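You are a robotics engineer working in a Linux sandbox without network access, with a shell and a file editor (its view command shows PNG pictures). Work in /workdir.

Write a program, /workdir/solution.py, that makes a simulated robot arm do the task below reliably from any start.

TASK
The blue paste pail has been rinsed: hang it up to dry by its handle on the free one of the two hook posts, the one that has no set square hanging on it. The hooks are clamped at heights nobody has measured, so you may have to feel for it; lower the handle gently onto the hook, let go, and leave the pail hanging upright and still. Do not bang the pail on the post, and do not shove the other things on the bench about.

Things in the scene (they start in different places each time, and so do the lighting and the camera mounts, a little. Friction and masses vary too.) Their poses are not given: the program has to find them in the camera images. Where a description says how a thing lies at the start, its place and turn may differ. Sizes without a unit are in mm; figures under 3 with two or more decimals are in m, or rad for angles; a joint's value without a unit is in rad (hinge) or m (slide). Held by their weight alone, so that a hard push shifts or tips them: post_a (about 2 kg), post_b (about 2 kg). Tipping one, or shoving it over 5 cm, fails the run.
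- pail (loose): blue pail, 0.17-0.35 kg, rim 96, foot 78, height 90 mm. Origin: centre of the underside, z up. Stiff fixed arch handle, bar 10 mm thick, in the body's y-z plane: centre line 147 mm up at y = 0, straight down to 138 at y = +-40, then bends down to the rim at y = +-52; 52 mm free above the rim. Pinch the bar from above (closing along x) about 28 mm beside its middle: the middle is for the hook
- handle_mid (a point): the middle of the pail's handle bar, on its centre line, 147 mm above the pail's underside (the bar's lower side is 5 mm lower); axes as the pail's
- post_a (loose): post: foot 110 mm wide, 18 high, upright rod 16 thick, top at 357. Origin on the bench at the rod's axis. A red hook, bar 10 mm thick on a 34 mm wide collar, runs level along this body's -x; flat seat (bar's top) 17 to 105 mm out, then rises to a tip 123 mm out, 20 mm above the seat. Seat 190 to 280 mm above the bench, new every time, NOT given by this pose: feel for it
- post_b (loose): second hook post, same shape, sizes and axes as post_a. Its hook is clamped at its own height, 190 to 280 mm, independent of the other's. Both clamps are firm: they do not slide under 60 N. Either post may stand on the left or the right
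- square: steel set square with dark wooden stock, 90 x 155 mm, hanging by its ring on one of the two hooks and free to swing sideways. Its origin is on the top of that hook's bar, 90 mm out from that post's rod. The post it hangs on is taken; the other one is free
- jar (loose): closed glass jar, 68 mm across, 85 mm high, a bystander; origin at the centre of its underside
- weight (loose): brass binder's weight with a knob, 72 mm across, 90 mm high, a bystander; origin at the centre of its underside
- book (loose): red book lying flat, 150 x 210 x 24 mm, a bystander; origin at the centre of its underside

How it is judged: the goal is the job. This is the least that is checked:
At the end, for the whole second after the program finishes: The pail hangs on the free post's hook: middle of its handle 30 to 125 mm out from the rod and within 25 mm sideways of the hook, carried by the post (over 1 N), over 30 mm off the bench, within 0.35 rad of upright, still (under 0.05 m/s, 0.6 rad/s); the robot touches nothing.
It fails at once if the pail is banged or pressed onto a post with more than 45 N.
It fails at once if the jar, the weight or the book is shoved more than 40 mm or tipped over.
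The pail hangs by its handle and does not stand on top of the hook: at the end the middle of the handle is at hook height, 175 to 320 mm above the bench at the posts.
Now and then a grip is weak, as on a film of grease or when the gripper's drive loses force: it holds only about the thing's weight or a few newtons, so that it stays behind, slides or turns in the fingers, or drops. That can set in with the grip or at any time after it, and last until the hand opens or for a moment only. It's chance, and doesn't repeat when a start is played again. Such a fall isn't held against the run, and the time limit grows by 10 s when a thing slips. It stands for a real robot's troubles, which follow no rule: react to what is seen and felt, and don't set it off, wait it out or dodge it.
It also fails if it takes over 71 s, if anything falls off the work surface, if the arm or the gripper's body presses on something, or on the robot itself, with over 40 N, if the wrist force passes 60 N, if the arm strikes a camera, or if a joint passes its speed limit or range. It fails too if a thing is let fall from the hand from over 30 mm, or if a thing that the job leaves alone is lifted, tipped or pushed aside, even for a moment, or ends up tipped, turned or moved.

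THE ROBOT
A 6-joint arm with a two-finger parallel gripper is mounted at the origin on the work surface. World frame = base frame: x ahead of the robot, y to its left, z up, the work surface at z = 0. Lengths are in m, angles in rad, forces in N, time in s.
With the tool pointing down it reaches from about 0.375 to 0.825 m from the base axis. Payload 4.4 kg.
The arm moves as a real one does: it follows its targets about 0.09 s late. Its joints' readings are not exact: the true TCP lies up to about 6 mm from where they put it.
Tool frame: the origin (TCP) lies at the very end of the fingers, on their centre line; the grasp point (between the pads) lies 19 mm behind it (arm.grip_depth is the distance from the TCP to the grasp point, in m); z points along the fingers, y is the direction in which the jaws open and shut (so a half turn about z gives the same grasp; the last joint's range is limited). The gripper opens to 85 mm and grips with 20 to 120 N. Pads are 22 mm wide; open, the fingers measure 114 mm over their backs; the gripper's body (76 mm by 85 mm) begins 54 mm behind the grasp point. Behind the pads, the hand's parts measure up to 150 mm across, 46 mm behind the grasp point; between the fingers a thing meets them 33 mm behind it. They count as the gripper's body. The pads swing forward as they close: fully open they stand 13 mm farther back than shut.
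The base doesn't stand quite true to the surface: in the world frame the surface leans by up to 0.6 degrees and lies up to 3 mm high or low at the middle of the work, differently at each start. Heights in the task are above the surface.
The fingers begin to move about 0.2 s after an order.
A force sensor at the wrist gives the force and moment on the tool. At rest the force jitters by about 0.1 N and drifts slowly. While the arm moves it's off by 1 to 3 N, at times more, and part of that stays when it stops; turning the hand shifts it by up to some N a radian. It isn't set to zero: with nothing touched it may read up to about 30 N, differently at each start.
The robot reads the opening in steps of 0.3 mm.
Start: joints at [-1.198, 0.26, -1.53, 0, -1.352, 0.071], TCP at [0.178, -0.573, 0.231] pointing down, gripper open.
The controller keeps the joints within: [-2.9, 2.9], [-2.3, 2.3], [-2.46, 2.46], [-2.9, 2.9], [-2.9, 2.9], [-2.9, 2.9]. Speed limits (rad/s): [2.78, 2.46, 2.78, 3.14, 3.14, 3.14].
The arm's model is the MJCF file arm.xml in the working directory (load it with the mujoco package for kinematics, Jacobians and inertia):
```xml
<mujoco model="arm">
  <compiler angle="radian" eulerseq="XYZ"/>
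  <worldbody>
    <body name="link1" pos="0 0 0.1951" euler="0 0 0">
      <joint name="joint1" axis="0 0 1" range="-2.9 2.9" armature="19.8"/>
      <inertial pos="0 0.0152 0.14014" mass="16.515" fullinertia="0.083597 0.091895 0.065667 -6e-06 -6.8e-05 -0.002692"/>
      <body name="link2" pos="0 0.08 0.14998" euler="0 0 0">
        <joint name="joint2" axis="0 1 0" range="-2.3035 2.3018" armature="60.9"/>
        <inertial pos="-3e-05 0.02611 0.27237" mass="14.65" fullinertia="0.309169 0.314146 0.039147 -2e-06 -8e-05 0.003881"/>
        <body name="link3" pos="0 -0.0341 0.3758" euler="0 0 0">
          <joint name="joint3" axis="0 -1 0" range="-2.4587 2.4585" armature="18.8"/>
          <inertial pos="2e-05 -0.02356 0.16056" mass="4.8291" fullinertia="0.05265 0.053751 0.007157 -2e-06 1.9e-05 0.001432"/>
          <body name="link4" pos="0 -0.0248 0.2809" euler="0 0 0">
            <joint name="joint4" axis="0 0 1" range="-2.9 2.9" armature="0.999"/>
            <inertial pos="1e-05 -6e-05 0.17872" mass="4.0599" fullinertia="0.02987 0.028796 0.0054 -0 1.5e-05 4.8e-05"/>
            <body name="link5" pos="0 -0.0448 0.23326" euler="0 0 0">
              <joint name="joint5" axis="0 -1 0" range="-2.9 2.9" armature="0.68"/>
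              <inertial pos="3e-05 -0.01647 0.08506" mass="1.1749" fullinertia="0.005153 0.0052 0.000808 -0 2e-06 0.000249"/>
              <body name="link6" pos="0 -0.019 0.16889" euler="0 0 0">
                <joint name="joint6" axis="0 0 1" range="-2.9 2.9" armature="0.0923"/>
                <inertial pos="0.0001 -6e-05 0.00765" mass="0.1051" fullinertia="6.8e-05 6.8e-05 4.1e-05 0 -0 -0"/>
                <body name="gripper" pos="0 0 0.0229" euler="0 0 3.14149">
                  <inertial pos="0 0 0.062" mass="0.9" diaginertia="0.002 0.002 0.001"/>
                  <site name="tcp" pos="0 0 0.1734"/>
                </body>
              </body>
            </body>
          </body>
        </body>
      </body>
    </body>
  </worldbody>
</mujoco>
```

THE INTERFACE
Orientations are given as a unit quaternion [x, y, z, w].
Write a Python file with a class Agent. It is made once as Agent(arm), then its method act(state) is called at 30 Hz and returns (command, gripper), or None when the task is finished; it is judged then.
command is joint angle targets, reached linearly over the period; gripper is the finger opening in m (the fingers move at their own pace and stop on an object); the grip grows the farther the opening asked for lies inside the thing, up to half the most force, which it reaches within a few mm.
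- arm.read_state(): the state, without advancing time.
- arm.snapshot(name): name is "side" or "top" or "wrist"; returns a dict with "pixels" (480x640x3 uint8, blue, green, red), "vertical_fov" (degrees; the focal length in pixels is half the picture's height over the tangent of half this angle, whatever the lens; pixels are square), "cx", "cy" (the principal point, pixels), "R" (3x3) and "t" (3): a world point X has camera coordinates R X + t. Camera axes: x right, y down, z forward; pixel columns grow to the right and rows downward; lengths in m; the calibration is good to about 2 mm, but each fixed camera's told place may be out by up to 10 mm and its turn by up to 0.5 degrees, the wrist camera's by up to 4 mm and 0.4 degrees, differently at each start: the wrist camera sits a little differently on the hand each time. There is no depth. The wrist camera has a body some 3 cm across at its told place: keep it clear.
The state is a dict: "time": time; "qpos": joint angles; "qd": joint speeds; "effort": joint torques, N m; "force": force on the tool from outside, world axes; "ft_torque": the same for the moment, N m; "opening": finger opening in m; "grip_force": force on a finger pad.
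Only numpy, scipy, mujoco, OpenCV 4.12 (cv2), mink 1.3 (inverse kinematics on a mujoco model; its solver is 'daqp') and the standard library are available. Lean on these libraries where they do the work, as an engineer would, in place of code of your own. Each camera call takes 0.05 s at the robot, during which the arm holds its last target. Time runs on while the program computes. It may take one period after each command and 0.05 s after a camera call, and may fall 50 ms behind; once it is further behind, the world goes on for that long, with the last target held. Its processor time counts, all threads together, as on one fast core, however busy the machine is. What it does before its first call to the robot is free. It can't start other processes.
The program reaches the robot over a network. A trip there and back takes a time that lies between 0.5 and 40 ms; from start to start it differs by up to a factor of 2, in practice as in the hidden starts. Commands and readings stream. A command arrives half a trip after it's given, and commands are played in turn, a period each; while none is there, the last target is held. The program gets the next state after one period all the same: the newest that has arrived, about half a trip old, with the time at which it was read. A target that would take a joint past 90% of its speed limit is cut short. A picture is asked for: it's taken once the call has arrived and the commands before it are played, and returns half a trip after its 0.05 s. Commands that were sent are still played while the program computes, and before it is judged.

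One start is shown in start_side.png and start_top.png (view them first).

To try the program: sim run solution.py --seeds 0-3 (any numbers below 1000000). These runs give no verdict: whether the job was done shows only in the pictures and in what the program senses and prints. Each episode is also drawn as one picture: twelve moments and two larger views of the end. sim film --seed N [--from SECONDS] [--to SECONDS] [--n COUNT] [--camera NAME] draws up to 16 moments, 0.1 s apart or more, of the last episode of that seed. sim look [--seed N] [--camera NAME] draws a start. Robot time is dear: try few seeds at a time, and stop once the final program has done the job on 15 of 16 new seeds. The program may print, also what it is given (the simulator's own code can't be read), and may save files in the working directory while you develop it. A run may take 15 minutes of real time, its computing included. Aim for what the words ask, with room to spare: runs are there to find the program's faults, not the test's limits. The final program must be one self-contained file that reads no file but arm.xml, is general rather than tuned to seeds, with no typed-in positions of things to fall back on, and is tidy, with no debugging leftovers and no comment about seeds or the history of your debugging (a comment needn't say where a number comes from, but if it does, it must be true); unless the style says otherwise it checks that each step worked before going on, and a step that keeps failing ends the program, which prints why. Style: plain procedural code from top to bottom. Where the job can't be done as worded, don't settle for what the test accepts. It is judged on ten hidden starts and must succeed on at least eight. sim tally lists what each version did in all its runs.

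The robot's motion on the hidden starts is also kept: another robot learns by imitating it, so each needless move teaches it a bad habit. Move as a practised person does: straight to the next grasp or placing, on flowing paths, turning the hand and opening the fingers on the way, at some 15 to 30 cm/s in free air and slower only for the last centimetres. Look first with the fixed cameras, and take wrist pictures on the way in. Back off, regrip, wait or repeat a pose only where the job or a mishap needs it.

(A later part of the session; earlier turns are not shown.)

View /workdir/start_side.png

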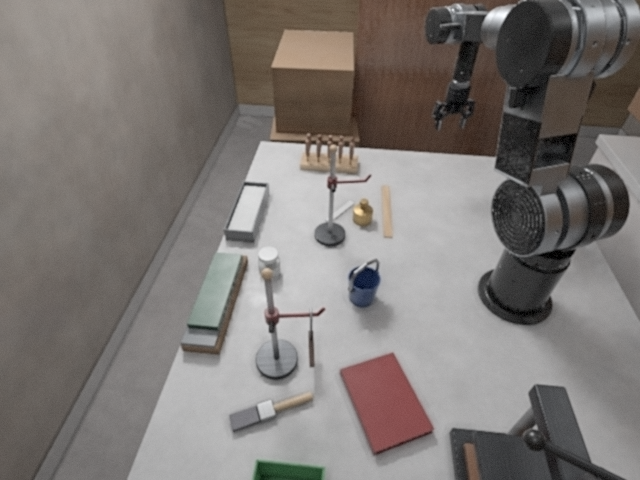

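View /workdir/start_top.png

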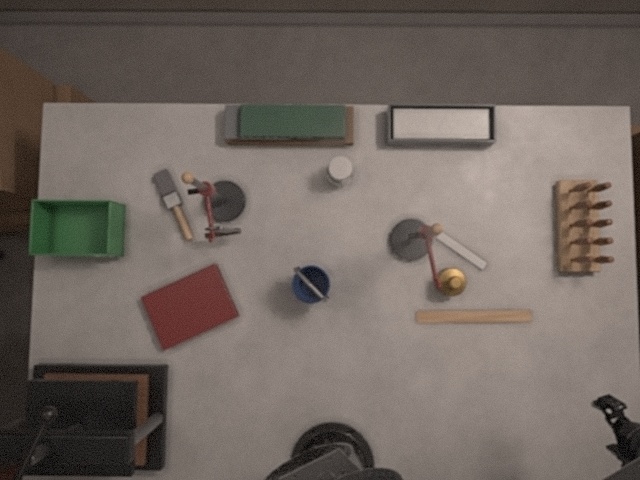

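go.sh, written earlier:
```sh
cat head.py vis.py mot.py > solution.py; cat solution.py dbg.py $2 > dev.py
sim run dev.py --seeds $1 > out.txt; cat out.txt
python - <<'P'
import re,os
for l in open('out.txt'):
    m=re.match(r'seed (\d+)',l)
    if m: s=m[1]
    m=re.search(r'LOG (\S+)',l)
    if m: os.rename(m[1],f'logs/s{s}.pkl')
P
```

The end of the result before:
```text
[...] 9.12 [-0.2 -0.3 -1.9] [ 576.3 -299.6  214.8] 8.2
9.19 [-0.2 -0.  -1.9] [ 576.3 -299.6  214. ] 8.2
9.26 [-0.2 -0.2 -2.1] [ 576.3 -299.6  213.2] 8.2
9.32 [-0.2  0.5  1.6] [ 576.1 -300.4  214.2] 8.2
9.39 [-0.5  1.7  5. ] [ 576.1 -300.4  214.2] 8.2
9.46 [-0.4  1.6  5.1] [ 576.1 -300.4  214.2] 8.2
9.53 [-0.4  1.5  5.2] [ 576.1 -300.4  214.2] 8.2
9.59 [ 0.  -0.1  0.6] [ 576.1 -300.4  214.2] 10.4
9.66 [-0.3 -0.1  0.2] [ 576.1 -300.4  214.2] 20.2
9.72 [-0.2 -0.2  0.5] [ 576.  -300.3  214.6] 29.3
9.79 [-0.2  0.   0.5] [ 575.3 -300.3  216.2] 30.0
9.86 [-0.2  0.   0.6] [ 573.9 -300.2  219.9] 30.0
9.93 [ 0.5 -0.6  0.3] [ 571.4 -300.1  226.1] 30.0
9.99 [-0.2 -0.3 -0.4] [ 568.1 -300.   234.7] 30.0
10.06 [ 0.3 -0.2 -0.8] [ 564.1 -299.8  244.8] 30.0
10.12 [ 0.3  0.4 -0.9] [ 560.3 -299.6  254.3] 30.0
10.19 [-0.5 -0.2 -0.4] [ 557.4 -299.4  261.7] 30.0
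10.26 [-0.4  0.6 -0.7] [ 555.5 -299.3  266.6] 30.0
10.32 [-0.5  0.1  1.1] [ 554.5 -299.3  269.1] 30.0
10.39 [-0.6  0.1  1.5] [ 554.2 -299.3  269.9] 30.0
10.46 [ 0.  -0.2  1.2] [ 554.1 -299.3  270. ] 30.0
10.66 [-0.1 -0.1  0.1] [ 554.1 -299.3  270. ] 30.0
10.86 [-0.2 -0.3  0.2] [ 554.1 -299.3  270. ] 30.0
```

```bash
cd /workdir && cat > inj5.py <<'P'
def choose_place(scene):
    return HANG_OUTS[3]
P
cat > ft.py <<'P'
import pickle,numpy as np,sys
np.set_printoptions(precision=1,suppress=True,linewidth=200)
for n in sys.argv[1:]:
    L=pickle.load(open(f'logs/s{n}.pkl','rb')); F=np.array([s['force'] for s in L['st']]); F-=F[0]
    print(n,'max horizontal force in the last 4 s',np.hypot(*(F[-110:,:2]-np.median(F[-110:,:2],axis=0)).T).max().round(1))
P
bash go.sh 8,17 inj5.py | grep -v fit_; python ft.py 8 17;  bash go.sh 18 inj4.py | grep -v fit_; python ft.py 18
```

```text
seed 8: ran (12.53 s, 0.05 s of it while the program computed)
  peaks (forces smoothed over 0.04 s; joint_speed as a share of its limit): {'wrist_N': 4.61, 'joint_speed': 0.35}
  printed:
      0.00 choose_grip [ 0.391  -0.1954  0.      3.2469] [ 0.   -0.22] hook [0.5834 0.3764 0.2298 0.1763]
      9.11 carry None left 0.005 dz -0.6 [-0.2 -0.3  4.5]
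    The pail hangs on the free hook.
    LOG logs/603885408325.pkl end 11.1667
seed 17: ran (11.55 s, 0.08 s of it while the program computed)
  peaks (forces smoothed over 0.04 s; joint_speed as a share of its limit): {'wrist_N': 6.43, 'joint_speed': 0.55}
  printed:
      0.00 choose_grip [ 0.4785 -0.0793  0.      3.7302] [ 0.1967 -0.2215] hook [ 0.7244  0.0797  0.1915 -0.0606]
      8.49 carry None left 0.004 dz -2.1 [-0.  -0.6  5.9]
    The pail hangs on the free hook.
    LOG logs/597476618435.pkl end 10.1917
seed 8 drawn, picture: /workdir/pics/film_118_8.png
seed 17 drawn, picture: /workdir/pics/film_118_17.png
2 run
8 max horizontal force in the last 4 s 0.9
17 max horizontal force in the last 4 s 1.1
seed 18: ran (17.08 s, 0.05 s of it while the program computed)
  peaks (forces smoothed over 0.04 s; joint_speed as a share of its limit): {'wrist_N': 7.22, 'joint_speed': 0.28}
  printed:
      0.00 choose_grip [0.419  0.1553 0.     4.0761] [0. 0.] hook [ 0.6535 -0.3258  0.1983 -0.2624]
      9.88 carry None left 0.002 dz -2.3 [0.9 1.7 3.8]
    WEIGHT rel [ 0.1971 -0.035  -0.2088] bench 0.003671505913642532 out 0.09
    The pail hangs on the free hook.
    LOG logs/645306826692.pkl end 15.7167
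seed 18 drawn, picture: /workdir/pics/film_119_18.png
1 run
18 max horizontal force in the last 4 s 2.1
```

```bash
cd /workdir && head -30 out.txt; python - <<'P'
import pickle,numpy as np
np.set_printoptions(precision=1,suppress=True,linewidth=200)
L=pickle.load(open('logs/s18.pkl','rb'))
f0=L['st'][0]['force']
for s,c in list(zip(L['st'],L['cmd']))[::2]:
  if 6<s['time']<11: print('%.2f'%s['time'],s['force']-f0,c[0][:3]*1000,'%.1f'%(s['opening']*1000))
P
```

View /workdir/pics/film_119_18.png

```text
seed 18: ran (17.08 s, 0.05 s of it while the program computed)
  peaks (forces smoothed over 0.04 s; joint_speed as a share of its limit): {'wrist_N': 7.22, 'joint_speed': 0.28}
  printed:
      0.00 choose_grip [0.419  0.1553 0.     4.0761] [0. 0.] hook [ 0.6535 -0.3258  0.1983 -0.2624]
      3.13 fit_outline [0.4172 0.1563 0.0017 4.064  0.     0.    ] 0.74
      3.67 fit_outline [0.4165 0.1544 0.0037 4.0305 0.     0.    ] 0.68
      5.06 fit_about [-0.1 -1.1  1.9] [0.3 1.8 0.1] 0.87
      7.08 fit_about [-0.1 -1.1  2. ] [ 0.4  1.8 -0.1] 0.86
      7.08 fit_outline [ 0.6557 -0.3316  0.2023 -0.2524] 0.92
      7.52 fit_about [-0.2 -1.1  1.9] [ 0.5  1.9 -0.2] 0.83
      7.52 fit_outline [ 0.6521 -0.3316  0.209  -0.2473] 0.87
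      8.25 fit_about [-0.2 -1.2  2. ] [ 0.6  2.  -0.2] 0.78
      8.25 fit_outline [ 0.6521 -0.3314  0.2088 -0.2497] 0.85
      9.88 carry None left 0.002 dz -2.3 [0.9 1.7 3.8]
    WEIGHT rel [ 0.1971 -0.035  -0.2088] bench 0.003671505913642532 out 0.09
      10.98 fit_about [-0.1 -0.9 -3.1] [-0.1 -1.4  1. ] 0.77
      11.07 fit_about [-0.  -0.2 -3. ] [-0.  -3.2  2.4] 0.82
      11.18 fit_about [-0.1 -0.7 -3.1] [-0.4 -2.4  2.7] 0.81
      11.28 fit_about [-0.2 -0.6 -2.8] [-0.4 -0.8  1.8] 0.80
      11.38 fit_about [-0.2 -0.9 -3.1] [-0.1  1.1  0.2] 0.80
      11.47 fit_about [-0.3 -1.1 -2.4] [ 0.5  1.7 -0.6] 0.80
      11.56 fit_about [-0.4 -1.2 -2.9] [ 0.1  0.6 -0.5] 0.81
      11.66 fit_about [-0.2 -0.8 -3. ] [-0.3 -1.6  0.8] 0.80
      11.76 fit_about [-0.1 -0.4 -2.6] [-0.4 -2.9  2.4] 0.81
      11.85 fit_about [-0.  -0.1 -3. ] [-0.3 -2.8  2.7] 0.81
      11.94 fit_about [-0.1 -0.7 -3.2] [-0.1 -0.9  1.9] 0.79
      12.04 fit_about [-0.3 -0.3 -3.4] [0.4 0.4 0.5] 0.77
      12.14 fit_about [-0.4 -0.7 -2.9] [ 0.6  1.1 -0.7] 0.78
      12.24 fit_about [-0.3 -1.1 -3.1] [ 0.3  0.2 -0.3] 0.79
      12.33 fit_about [-0.2 -0.3 -3.1] [-0.2 -2.   0.8] 0.80
6.02 [ 0.1  0.8 -2.3] [396.9 -38.9 235.2] 7.8
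6.08 [-0.5  0.3 -3.3] [400.1 -57.3 235.6] 7.8
6.15 [-0.9 -0.4 -2.5] [403.8 -75.6 235.9] 7.8
6.22 [ 0.2  1.3 -3.4] [408.1 -93.8 236.2] 7.8
6.28 [-0.5  0.4 -3. ] [ 412.9 -111.8  236.5] 7.8
6.35 [-1.1  0.2 -2.8] [ 418.2 -129.7  236.8] 7.8
6.42 [-0.9 -0.2 -2.3] [ 424.  -147.4  237.1] 7.8
6.48 [ 0.3  0.1 -1.9] [ 429.8 -165.   237.4] 7.8
6.55 [-0.1 -0.4 -2.5] [ 435.6 -181.8  237.6] 7.8
6.62 [ 0.6 -0.7 -2.7] [ 441.4 -196.8  237.5] 7.8
6.68 [ 0.2 -0.1 -1.4] [ 447.2 -209.7  237. ] 7.8
6.75 [ 0.4  0.1 -2.6] [ 452.8 -220.7  236.2] 7.8
6.82 [ 0.7  0.7 -3. ] [ 458.4 -229.9  235.1] 7.8
6.88 [ 0.5 -0.4 -3.7] [ 464.  -237.5  233.8] 7.8
6.95 [-0.3 -0.5 -2.5] [ 469.6 -243.6  232.2] 7.8
7.02 [-0.6 -0.4 -3. ] [ 475.5 -248.5  230.2] 7.8
7.08 [-0.1 -0.7 -2.9] [ 482.2 -252.8  227.9] 7.8
7.22 [ 0.3  0.1 -2.4] [ 489.9 -256.9  225.2] 7.8
7.28 [-1.   0.6 -2.7] [ 497.2 -260.1  222.7] 7.8
7.35 [ 0.2  0.1 -3.2] [ 504.  -262.7  220.3] 7.8
7.42 [ 0.6  0.2 -2.2] [ 510.4 -264.8  218.1] 7.8
7.48 [ 0.7  0.3 -2.5] [ 516.4 -266.6  216.2] 7.8
7.62 [ 1.8  0.  -2.6] [ 521.2 -268.5  216.6] 7.8
7.68 [ 0.2  0.3 -3.2] [ 525.8 -270.2  217.8] 7.8
7.75 [-0.1  0.7 -3.6] [ 530.7 -271.8  219.1] 7.8
7.82 [ 0.5 -0.2 -3.4] [ 535.6 -273.3  219.9] 7.8
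7.88 [ 0.1  0.1 -2.3] [ 540.6 -274.7  220.3] 7.8
7.95 [-0.2 -0.8 -2.2] [ 545.6 -276.   220.5] 7.8
8.02 [ 0.8 -0.1 -2.2] [ 550.4 -277.2  220.1] 7.8
8.08 [ 0.6  0.2 -2.4] [ 555.  -278.4  218.9] 7.8
8.15 [ 0.1  0.3 -2.2] [ 559.  -279.4  217. ] 7.8
8.22 [ 0.2 -0.2 -3.1] [ 562.4 -280.3  214.5] 7.8
8.35 [ 0.7  0.1 -2.8] [ 565.  -280.8  211.8] 7.8
8.42 [ 0.7  0.  -3.3] [ 567.1 -281.2  209.2] 7.8
8.48 [-0.4  0.1 -3.1] [ 568.9 -281.5  206.7] 7.8
8.55 [ 0.1  0.3 -2. ] [ 570.2 -281.8  204.4] 7.8
8.62 [ 0.7  0.3 -2. ] [ 571.2 -282.1  202.3] 7.8
8.68 [ 0.5 -0.1 -2.1] [ 571.9 -282.2  200.3] 7.8
8.75 [ 0.6  0.1 -2.9] [ 572.2 -282.3  198.5] 7.8
8.82 [ 0.5  0.2 -3.8] [ 572.3 -282.3  197. ] 7.8
8.88 [ 0.3  0.  -3.1] [ 572.3 -282.3  195.6] 7.8
8.95 [-0.  -0.1 -2.4] [ 572.3 -282.3  194.4] 7.8
9.02 [-0.1  0.1 -2.5] [ 572.3 -282.3  193.4] 7.8
9.08 [ 0.7 -0.2 -2.1] [ 572.3 -282.3  192.4] 7.8
9.15 [ 0.5  0.1 -2.3] [ 572.3 -282.3  191.6] 7.8
9.22 [ 0.2  0.1 -2.9] [ 572.3 -282.3  190.7] 7.8
9.28 [ 0.5  0.2 -2.9] [ 572.3 -282.3  189.9] 7.8
9.35 [ 0.2  0.2 -2.6] [ 572.3 -282.3  189.1] 7.8
9.42 [ 0.2  0.2 -2.7] [ 572.3 -282.3  188.3] 7.8
9.48 [ 0.4  0.3 -2.5] [ 572.3 -282.3  187.5] 7.8
9.55 [ 0.2  0.1 -2.5] [ 572.3 -282.3  186.7] 7.8
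9.62 [ 0.3  0.3 -2.6] [ 572.3 -282.3  185.9] 7.8
9.68 [ 0.2  0.1 -2.6] [ 572.3 -282.3  185.2] 7.8
9.75 [ 0.1  0.  -2.6] [ 572.3 -282.3  184.7] 7.8
9.82 [ 0.3  0.3 -2.7] [ 572.3 -282.3  184.3] 7.8
9.88 [1.5 1.6 2.4] [ 572.7 -282.5  187.2] 7.8
9.95 [1.7 1.4 4.9] [ 572.7 -282.5  187.2] 7.8
10.02 [1.2 1.7 5.3] [ 572.7 -282.5  187.2] 7.8
10.08 [0.7 1.6 5.5] [ 572.7 -282.5  187.2] 7.8
10.15 [0.3 0.1 0.2] [ 572.7 -282.5  187.2] 15.0
10.22 [0.3 0.3 0.1] [ 572.7 -282.5  187.2] 25.1
10.28 [ 0.1 -0.1 -0.1] [ 572.8 -282.5  188.2] 30.0
10.35 [0.3 0.1 0.1] [ 572.8 -282.6  191. ] 30.0
10.42 [ 0.1 -0.   0.1] [ 573.  -282.6  196.3] 30.0
10.48 [ 0.8 -0.1 -0.4] [ 573.2 -282.7  204.3] 30.0
10.55 [-0.1  0.4 -1.3] [ 573.5 -282.8  214.5] 30.0
10.62 [ 0.5  0.9 -1.4] [ 573.9 -282.9  225.4] 30.0
10.68 [ 0.1 -0.3 -0.4] [ 574.2 -283.   234.5] 30.0
10.75 [ 0.8  0.3 -0.1] [ 574.4 -283.1  241.2] 30.0
10.82 [0.1 0.1 0.7] [ 574.5 -283.1  245.1] 30.0
10.88 [ 0.8 -0.2  1.2] [ 574.5 -283.1  246.8] 30.0
10.95 [ 0.5 -0.1  0.8] [ 574.5 -283.1  247.2] 30.0
```

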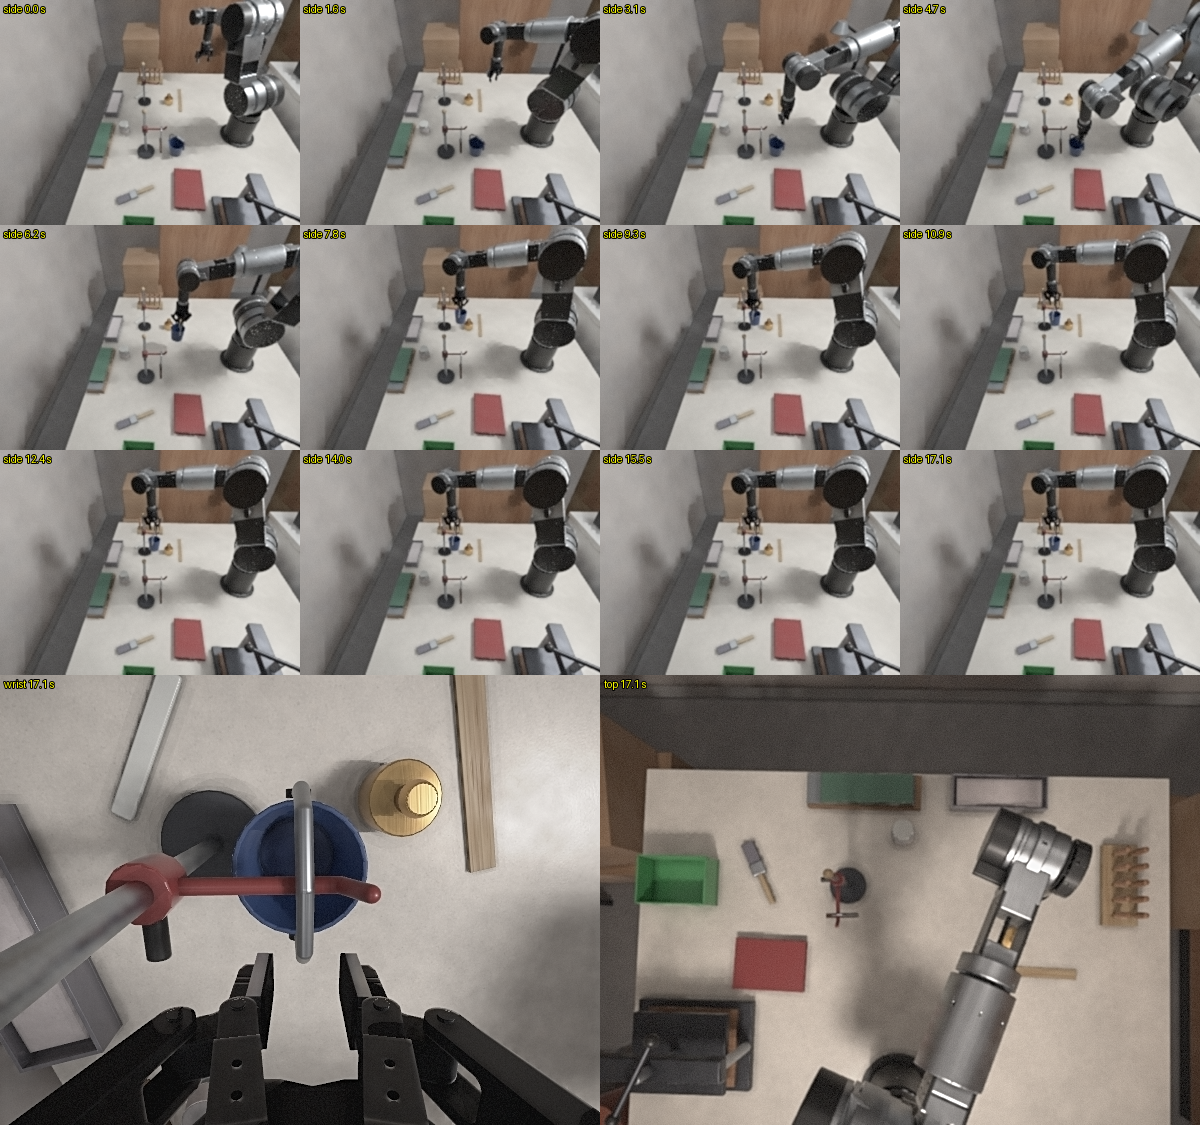

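```bash
cd /workdir && python - <<'P'
h=open('head.py').read()
h=h.replace("HANG_OUTS = (0.090, 0.083, 0.076, 0.069)   # from the rod to the handle, best for the hand first","HANG_OUTS = 0.090, 0.083, 0.076, 0.069  # from the rod to the handle, roomiest for the hand first")
open('head.py','w').write(h)
P
cat head.py vis.py mot.py > solution.py; diff solution_v1.py solution.py; python -m pyflakes solution.py 2>/dev/null; md5sum solution.py; sim run solution.py --seeds 1016-1023
```

```text
49c49
< HANG_OUT = 0.090                        # from the rod to where the handle is hung
---
> HANG_OUTS = 0.090, 0.083, 0.076, 0.069  # from the rod to the handle, roomiest for the hand first
446c446
<     """The brass weight's place on the bench, or None."""
---
>     """The brass weight's body and knob as rows of (x, y, z, radius); no rows if it is not seen."""
451c451,454
<     return None if blob is None else back_project(top, blob, 0.05) * [1, 1, 0]
---
>     if blob is None:
>         return np.empty((0, 4))
>     x, y, _ = back_project(top, blob, 0.05)
>     return np.array([[x, y, 0.035, WEIGHT_R + 0.006], [x, y, WEIGHT_TOP - 0.016, 0.020]])
469,472c472
<     if scene.weight is not None:
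<         balls += [[*scene.weight[:2], 0.035, WEIGHT_R + 0.006],
<                   [*scene.weight[:2], WEIGHT_TOP - 0.016, 0.016]]
<     return np.array(balls)
---
>     return np.vstack([balls, scene.weight])
494c494
<     return (gap - balls[:, 3]).min(axis=1)
---
>     return (gap - balls[:, 3]).min(axis=1, initial=1.0)
566,567c566,567
<     seed = np.array([bearing, 0.3, -1.7, 0, -1.15, np.clip(bearing - hand[3], -2.7, 2.7)])
<     joints, error = solve_joints(robot, hand, seed, 7)
---
>     guess = np.array([bearing, 0.3, -1.7, 0, -1.15, np.clip(bearing - hand[3], -2.7, 2.7)])
>     joints, error = solve_joints(robot, hand, guess, 7)
605a606,612
> def choose_place(scene):
>     """How far from the rod to hang the pail, so that its foot stays clear of the weight."""
>     grip = pinch(0, 0)
>     hands = np.array([compose(hanging(scene.hook, 0, out, 0), grip) for out in HANG_OUTS])
>     return HANG_OUTS[np.argmax(np.minimum(clearance(hands, scene.weight, invert(grip)), 0.008))]
> 
> 
618c625
<                               for out in (0.2, HANG_OUT)])
---
>                               for out in (0.2, scene.out)])
711,713c718,720
<     start, goal, options = robot.hand, hand_at(HANG_OUT, -OVERRUN), []
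<     mouth, inside = hand_at(0.15, THREAD_LIFT)[:3], hand_at(0.106, THREAD_LIFT)[:3]
<     over = hand_at(HANG_OUT, 0.014)[:3]
---
>     start, goal, options = robot.hand, hand_at(scene.out, -OVERRUN), []
>     mouth, inside = hand_at(0.15, THREAD_LIFT)[:3], hand_at(scene.out + 0.016, THREAD_LIFT)[:3]
>     over = hand_at(scene.out, 0.014)[:3]
909c916
<     pail = hanging(scene.hook, flip, HANG_OUT, -OVERRUN)
---
>     pail = hanging(scene.hook, flip, scene.out, -OVERRUN)
916a924
>     deeper = HANG_OUTS[0] - scene.out
918,920c926,928
<                         [(OVERRUN + 0.003, FEEL_SPEED), (0.018, 0.03), (0.04, 0.07), (0.14, 0.12),
<                          (0.22, FREE_SPEED)])
<     hook_looks, views, held, pace = [0.13, 0.09, 0.036], [], invert(grip), 1.0
---
>                         [(OVERRUN + 0.003, FEEL_SPEED), (0.018, 0.03), (0.04, 0.07),
>                          (0.14 + deeper, 0.12), (0.22 + deeper, FREE_SPEED)])
>     hook_looks, views, held, pace = [0.13 + deeper, 0.09 + deeper, 0.036], [], invert(grip), 1.0
1005c1013
<     pail = hanging(scene.hook, flip, HANG_OUT, 0)
---
>     pail = hanging(scene.hook, flip, scene.out, 0)
1073a1082
>         scene.out = choose_place(scene)
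1079c1088,1089
<             scene.hook, scene.taken, scene.home = scene.hook + error, scene.taken + error, scene.pail
---
>             scene.hook, scene.taken = scene.hook + error, scene.taken + error
>             scene.weight, scene.home = scene.weight + error, scene.pail
4cbf3e14c6bcc4bade4d80103cb6539f  solution.py
seed 1016: ran (12.0 s, 0.14 s of it while the program computed)
  peaks (forces smoothed over 0.04 s; joint_speed as a share of its limit): {'wrist_N': 3.76, 'joint_speed': 0.61}
  printed:
    The pail hangs on the free hook.
seed 1017: ran (11.62 s, 0.08 s of it while the program computed)
  peaks (forces smoothed over 0.04 s; joint_speed as a share of its limit): {'wrist_N': 8.04, 'joint_speed': 0.28}
  printed:
    The pail hangs on the free hook.
seed 1018: ran (14.84 s, 0.09 s of it while the program computed)
  peaks (forces smoothed over 0.04 s; joint_speed as a share of its limit): {'wrist_N': 6.21, 'joint_speed': 0.47}
  printed:
    Trouble: the pail slipped in the fingers
    The pail hangs on the free hook.
seed 1019: ran (11.97 s, 0.08 s of it while the program computed)
  peaks (forces smoothed over 0.04 s; joint_speed as a share of its limit): {'wrist_N': 3.55, 'joint_speed': 0.26}
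  printed:
    The pail hangs on the free hook.
seed 1020: ran (10.82 s, 0.09 s of it while the program computed)
  peaks (forces smoothed over 0.04 s; joint_speed as a share of its limit): {'wrist_N': 7.44, 'joint_speed': 0.32}
  printed:
    The pail hangs on the free hook.
seed 1021: ran (13.1 s, 0.08 s of it while the program computed)
  peaks (forces smoothed over 0.04 s; joint_speed as a share of its limit): {'wrist_N': 6.83, 'joint_speed': 0.35}
  printed:
    The pail hangs on the free hook.
seed 1022: ran (15.46 s, 0.09 s of it while the program computed)
  peaks (forces smoothed over 0.04 s; joint_speed as a share of its limit): {'wrist_N': 7.68, 'joint_speed': 0.44}
  printed:
    The pail hangs on the free hook.
seed 1023: ran (14.22 s, 0.09 s of it while the program computed)
  peaks (forces smoothed over 0.04 s; joint_speed as a share of its limit): {'wrist_N': 11.93, 'joint_speed': 0.3}
  printed:
    The pail hangs on the free hook.
seed 1016 drawn, picture: /workdir/pics/film_127_1016.png
seed 1017 drawn, picture: /workdir/pics/film_127_1017.png
seed 1018 drawn, picture: /workdir/pics/film_127_1018.png
seed 1019 drawn, picture: /workdir/pics/film_127_1019.png
seed 1020 drawn, picture: /workdir/pics/film_127_1020.png
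seed 1021 drawn, picture: /workdir/pics/film_127_1021.png
seed 1022 drawn, picture: /workdir/pics/film_127_1022.png
seed 1023 drawn, picture: /workdir/pics/film_127_1023.png
8 run
```

```bash
cd /workdir && cat > ends.py <<'P'
import cv2,glob,sys,numpy as np
a,b=int(sys.argv[1]),int(sys.argv[2]); T=[]
for s in range(a,b+1):
    im=cv2.imread(sorted(glob.glob(f'pics/film_*_{s}.png'))[-1]); e=cv2.resize(im[675:],None,fx=.7,fy=.7,interpolation=cv2.INTER_AREA)
    cv2.putText(e,str(s),(5,40),0,.8,(0,255,0),2); T.append(e)
cv2.imwrite('pics/ends.png',np.vstack([np.hstack(T[i:i+2]) for i in range(0,len(T),2)]))
P
python ends.py 1016 1023
```

View /workdir/pics/ends.png

View /workdir/pics/film_127_1018.png

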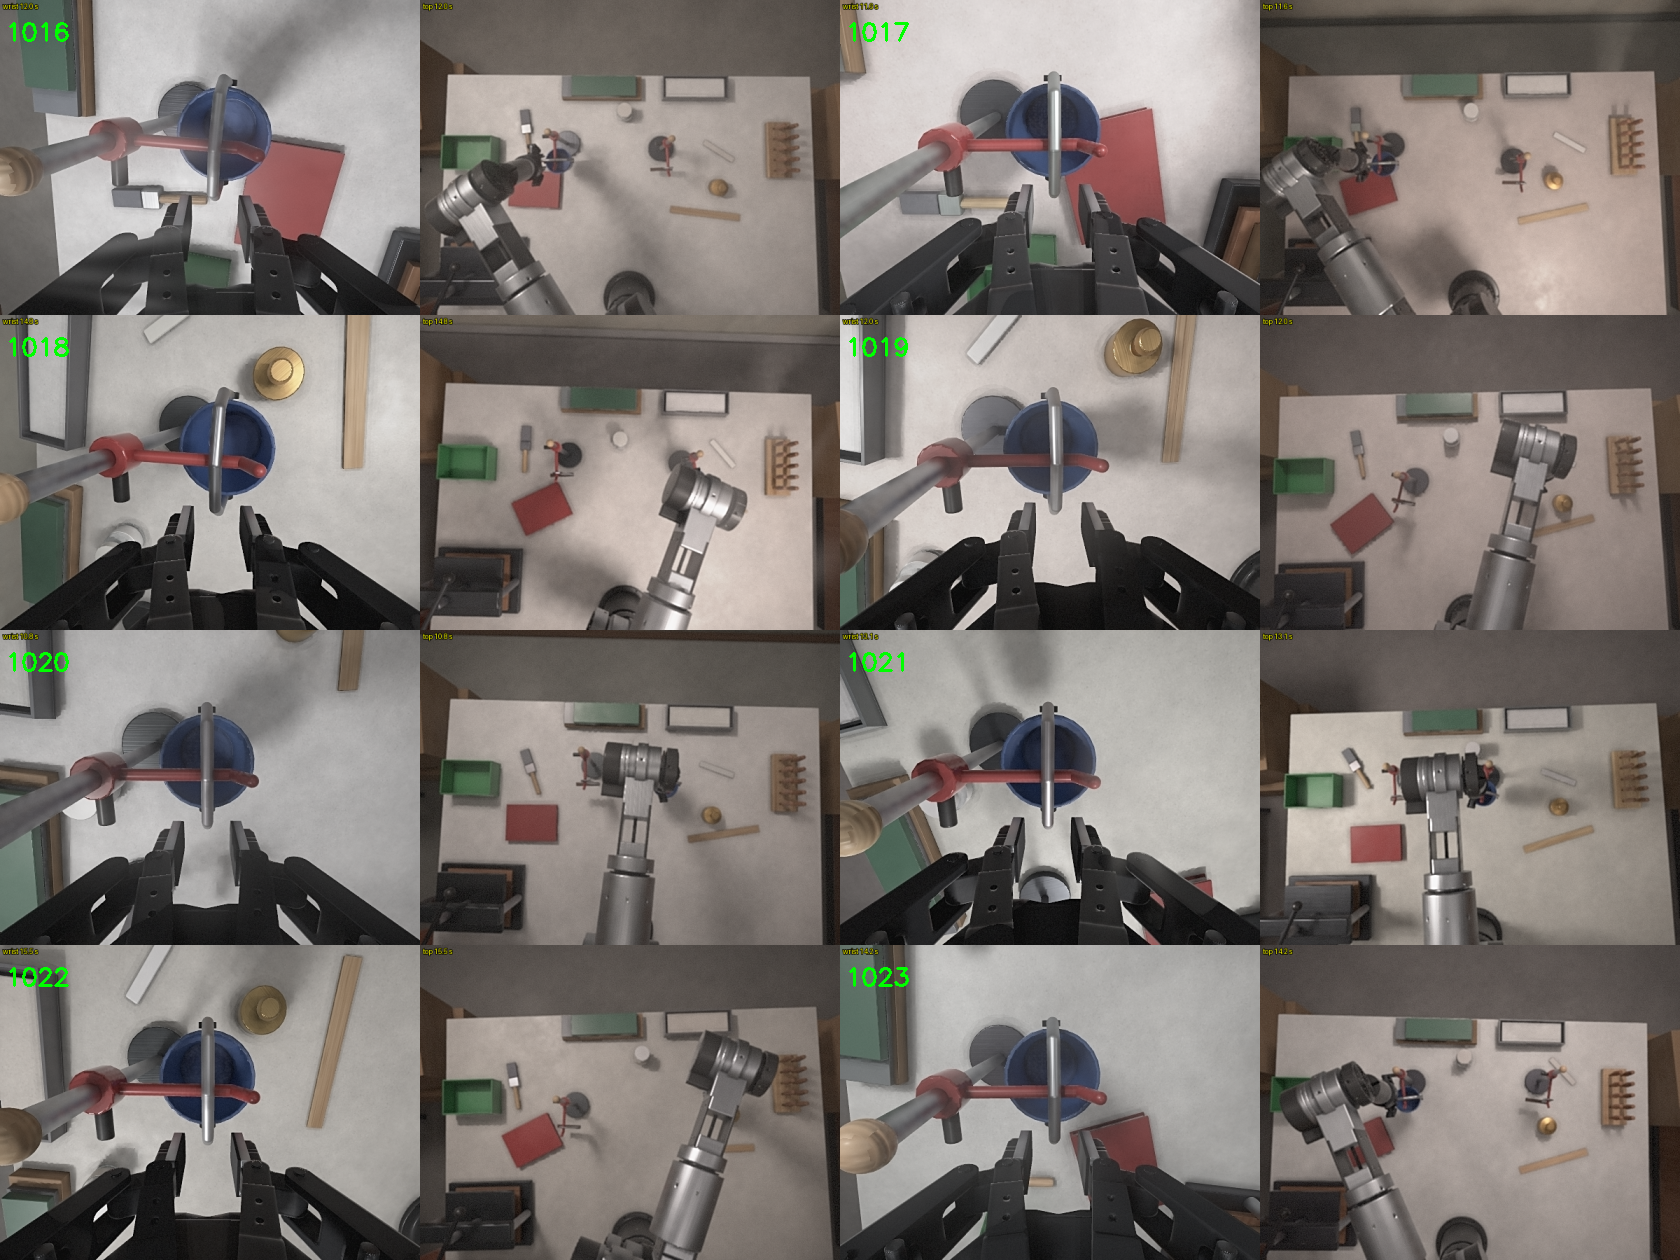

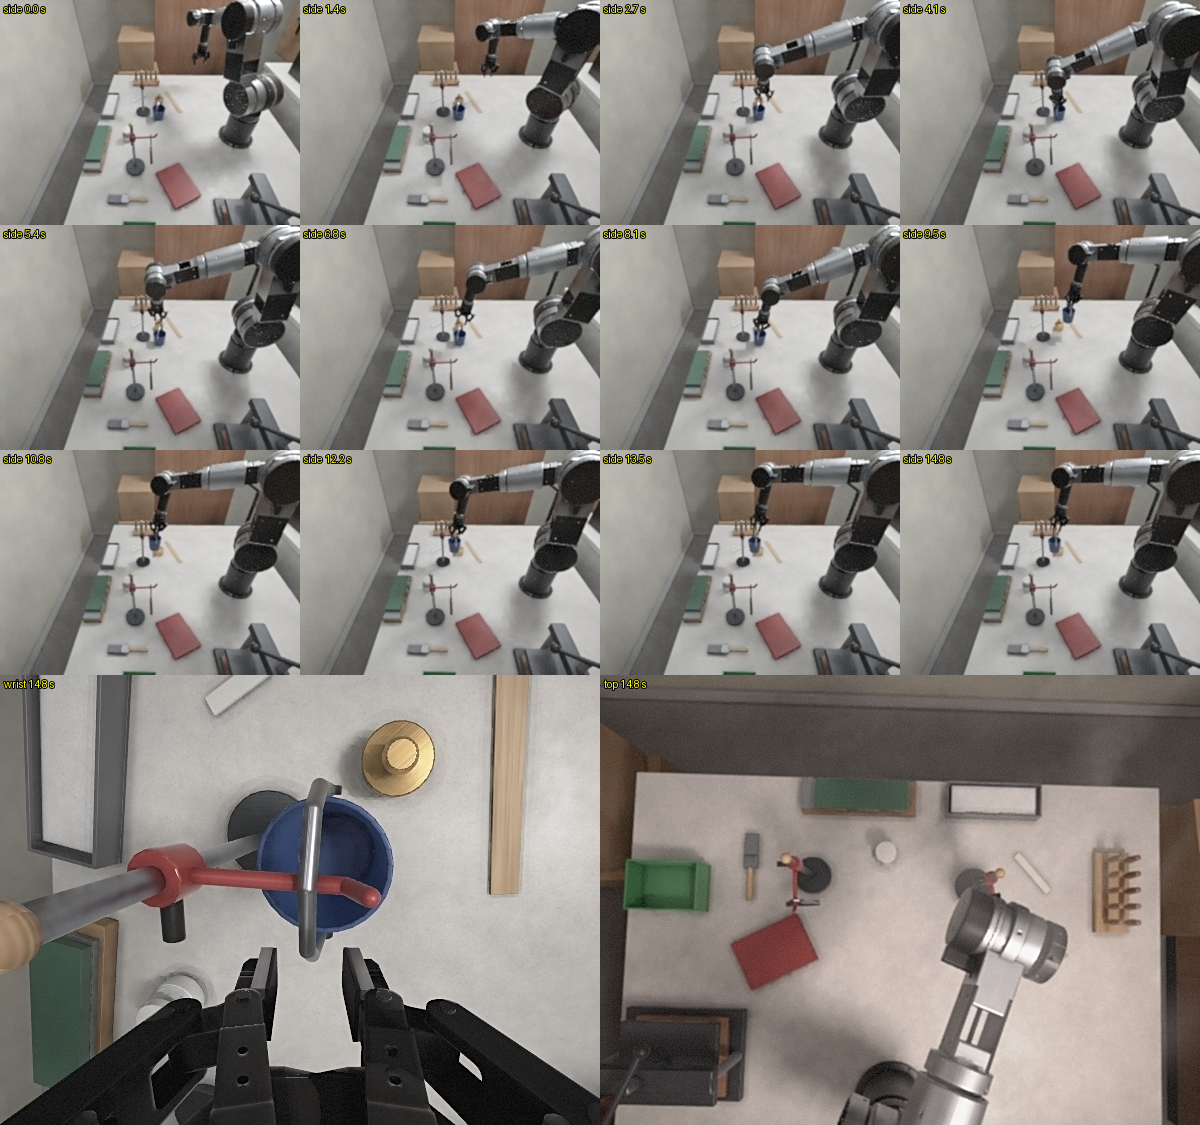

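```bash
cd /workdir && sim run solution.py --seeds 1024-1031 | grep -v drawn; python ends.py 1024 1031
```

View /workdir/pics/ends.png

```text
seed 1024: ran (13.77 s, 0.08 s of it while the program computed)
  peaks (forces smoothed over 0.04 s; joint_speed as a share of its limit): {'wrist_N': 8.81, 'joint_speed': 0.27}
  printed:
    The pail hangs on the free hook.
seed 1025: ran (10.91 s, 0.08 s of it while the program computed)
  peaks (forces smoothed over 0.04 s; joint_speed as a share of its limit): {'wrist_N': 10.03, 'joint_speed': 0.25}
  printed:
    The pail hangs on the free hook.
seed 1026: ran (11.5 s, 0.07 s of it while the program computed)
  peaks (forces smoothed over 0.04 s; joint_speed as a share of its limit): {'wrist_N': 13.4, 'joint_speed': 0.28}
  printed:
    The pail hangs on the free hook.
seed 1027: ran (12.17 s, 0.08 s of it while the program computed)
  peaks (forces smoothed over 0.04 s; joint_speed as a share of its limit): {'wrist_N': 11.59, 'joint_speed': 0.31}
  printed:
    The pail hangs on the free hook.
seed 1028: ran (10.96 s, 0.13 s of it while the program computed)
  peaks (forces smoothed over 0.04 s; joint_speed as a share of its limit): {'wrist_N': 6.38, 'joint_speed': 0.27}
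  printed:
    The pail hangs on the free hook.
seed 1029: ran (10.91 s, 0.08 s of it while the program computed)
  peaks (forces smoothed over 0.04 s; joint_speed as a share of its limit): {'wrist_N': 6.76, 'joint_speed': 0.35}
  printed:
    The pail hangs on the free hook.
seed 1030: ran (13.67 s, 0.08 s of it while the program computed)
  peaks (forces smoothed over 0.04 s; joint_speed as a share of its limit): {'wrist_N': 9.71, 'joint_speed': 0.31}
  printed:
    The pail hangs on the free hook.
seed 1031: ran (17.82 s, 0.09 s of it while the program computed)
  peaks (forces smoothed over 0.04 s; joint_speed as a share of its limit): {'wrist_N': 4.65, 'joint_speed': 0.61}
  printed:
    Trouble: the handle was missed
    The pail hangs on the free hook.
8 run
```

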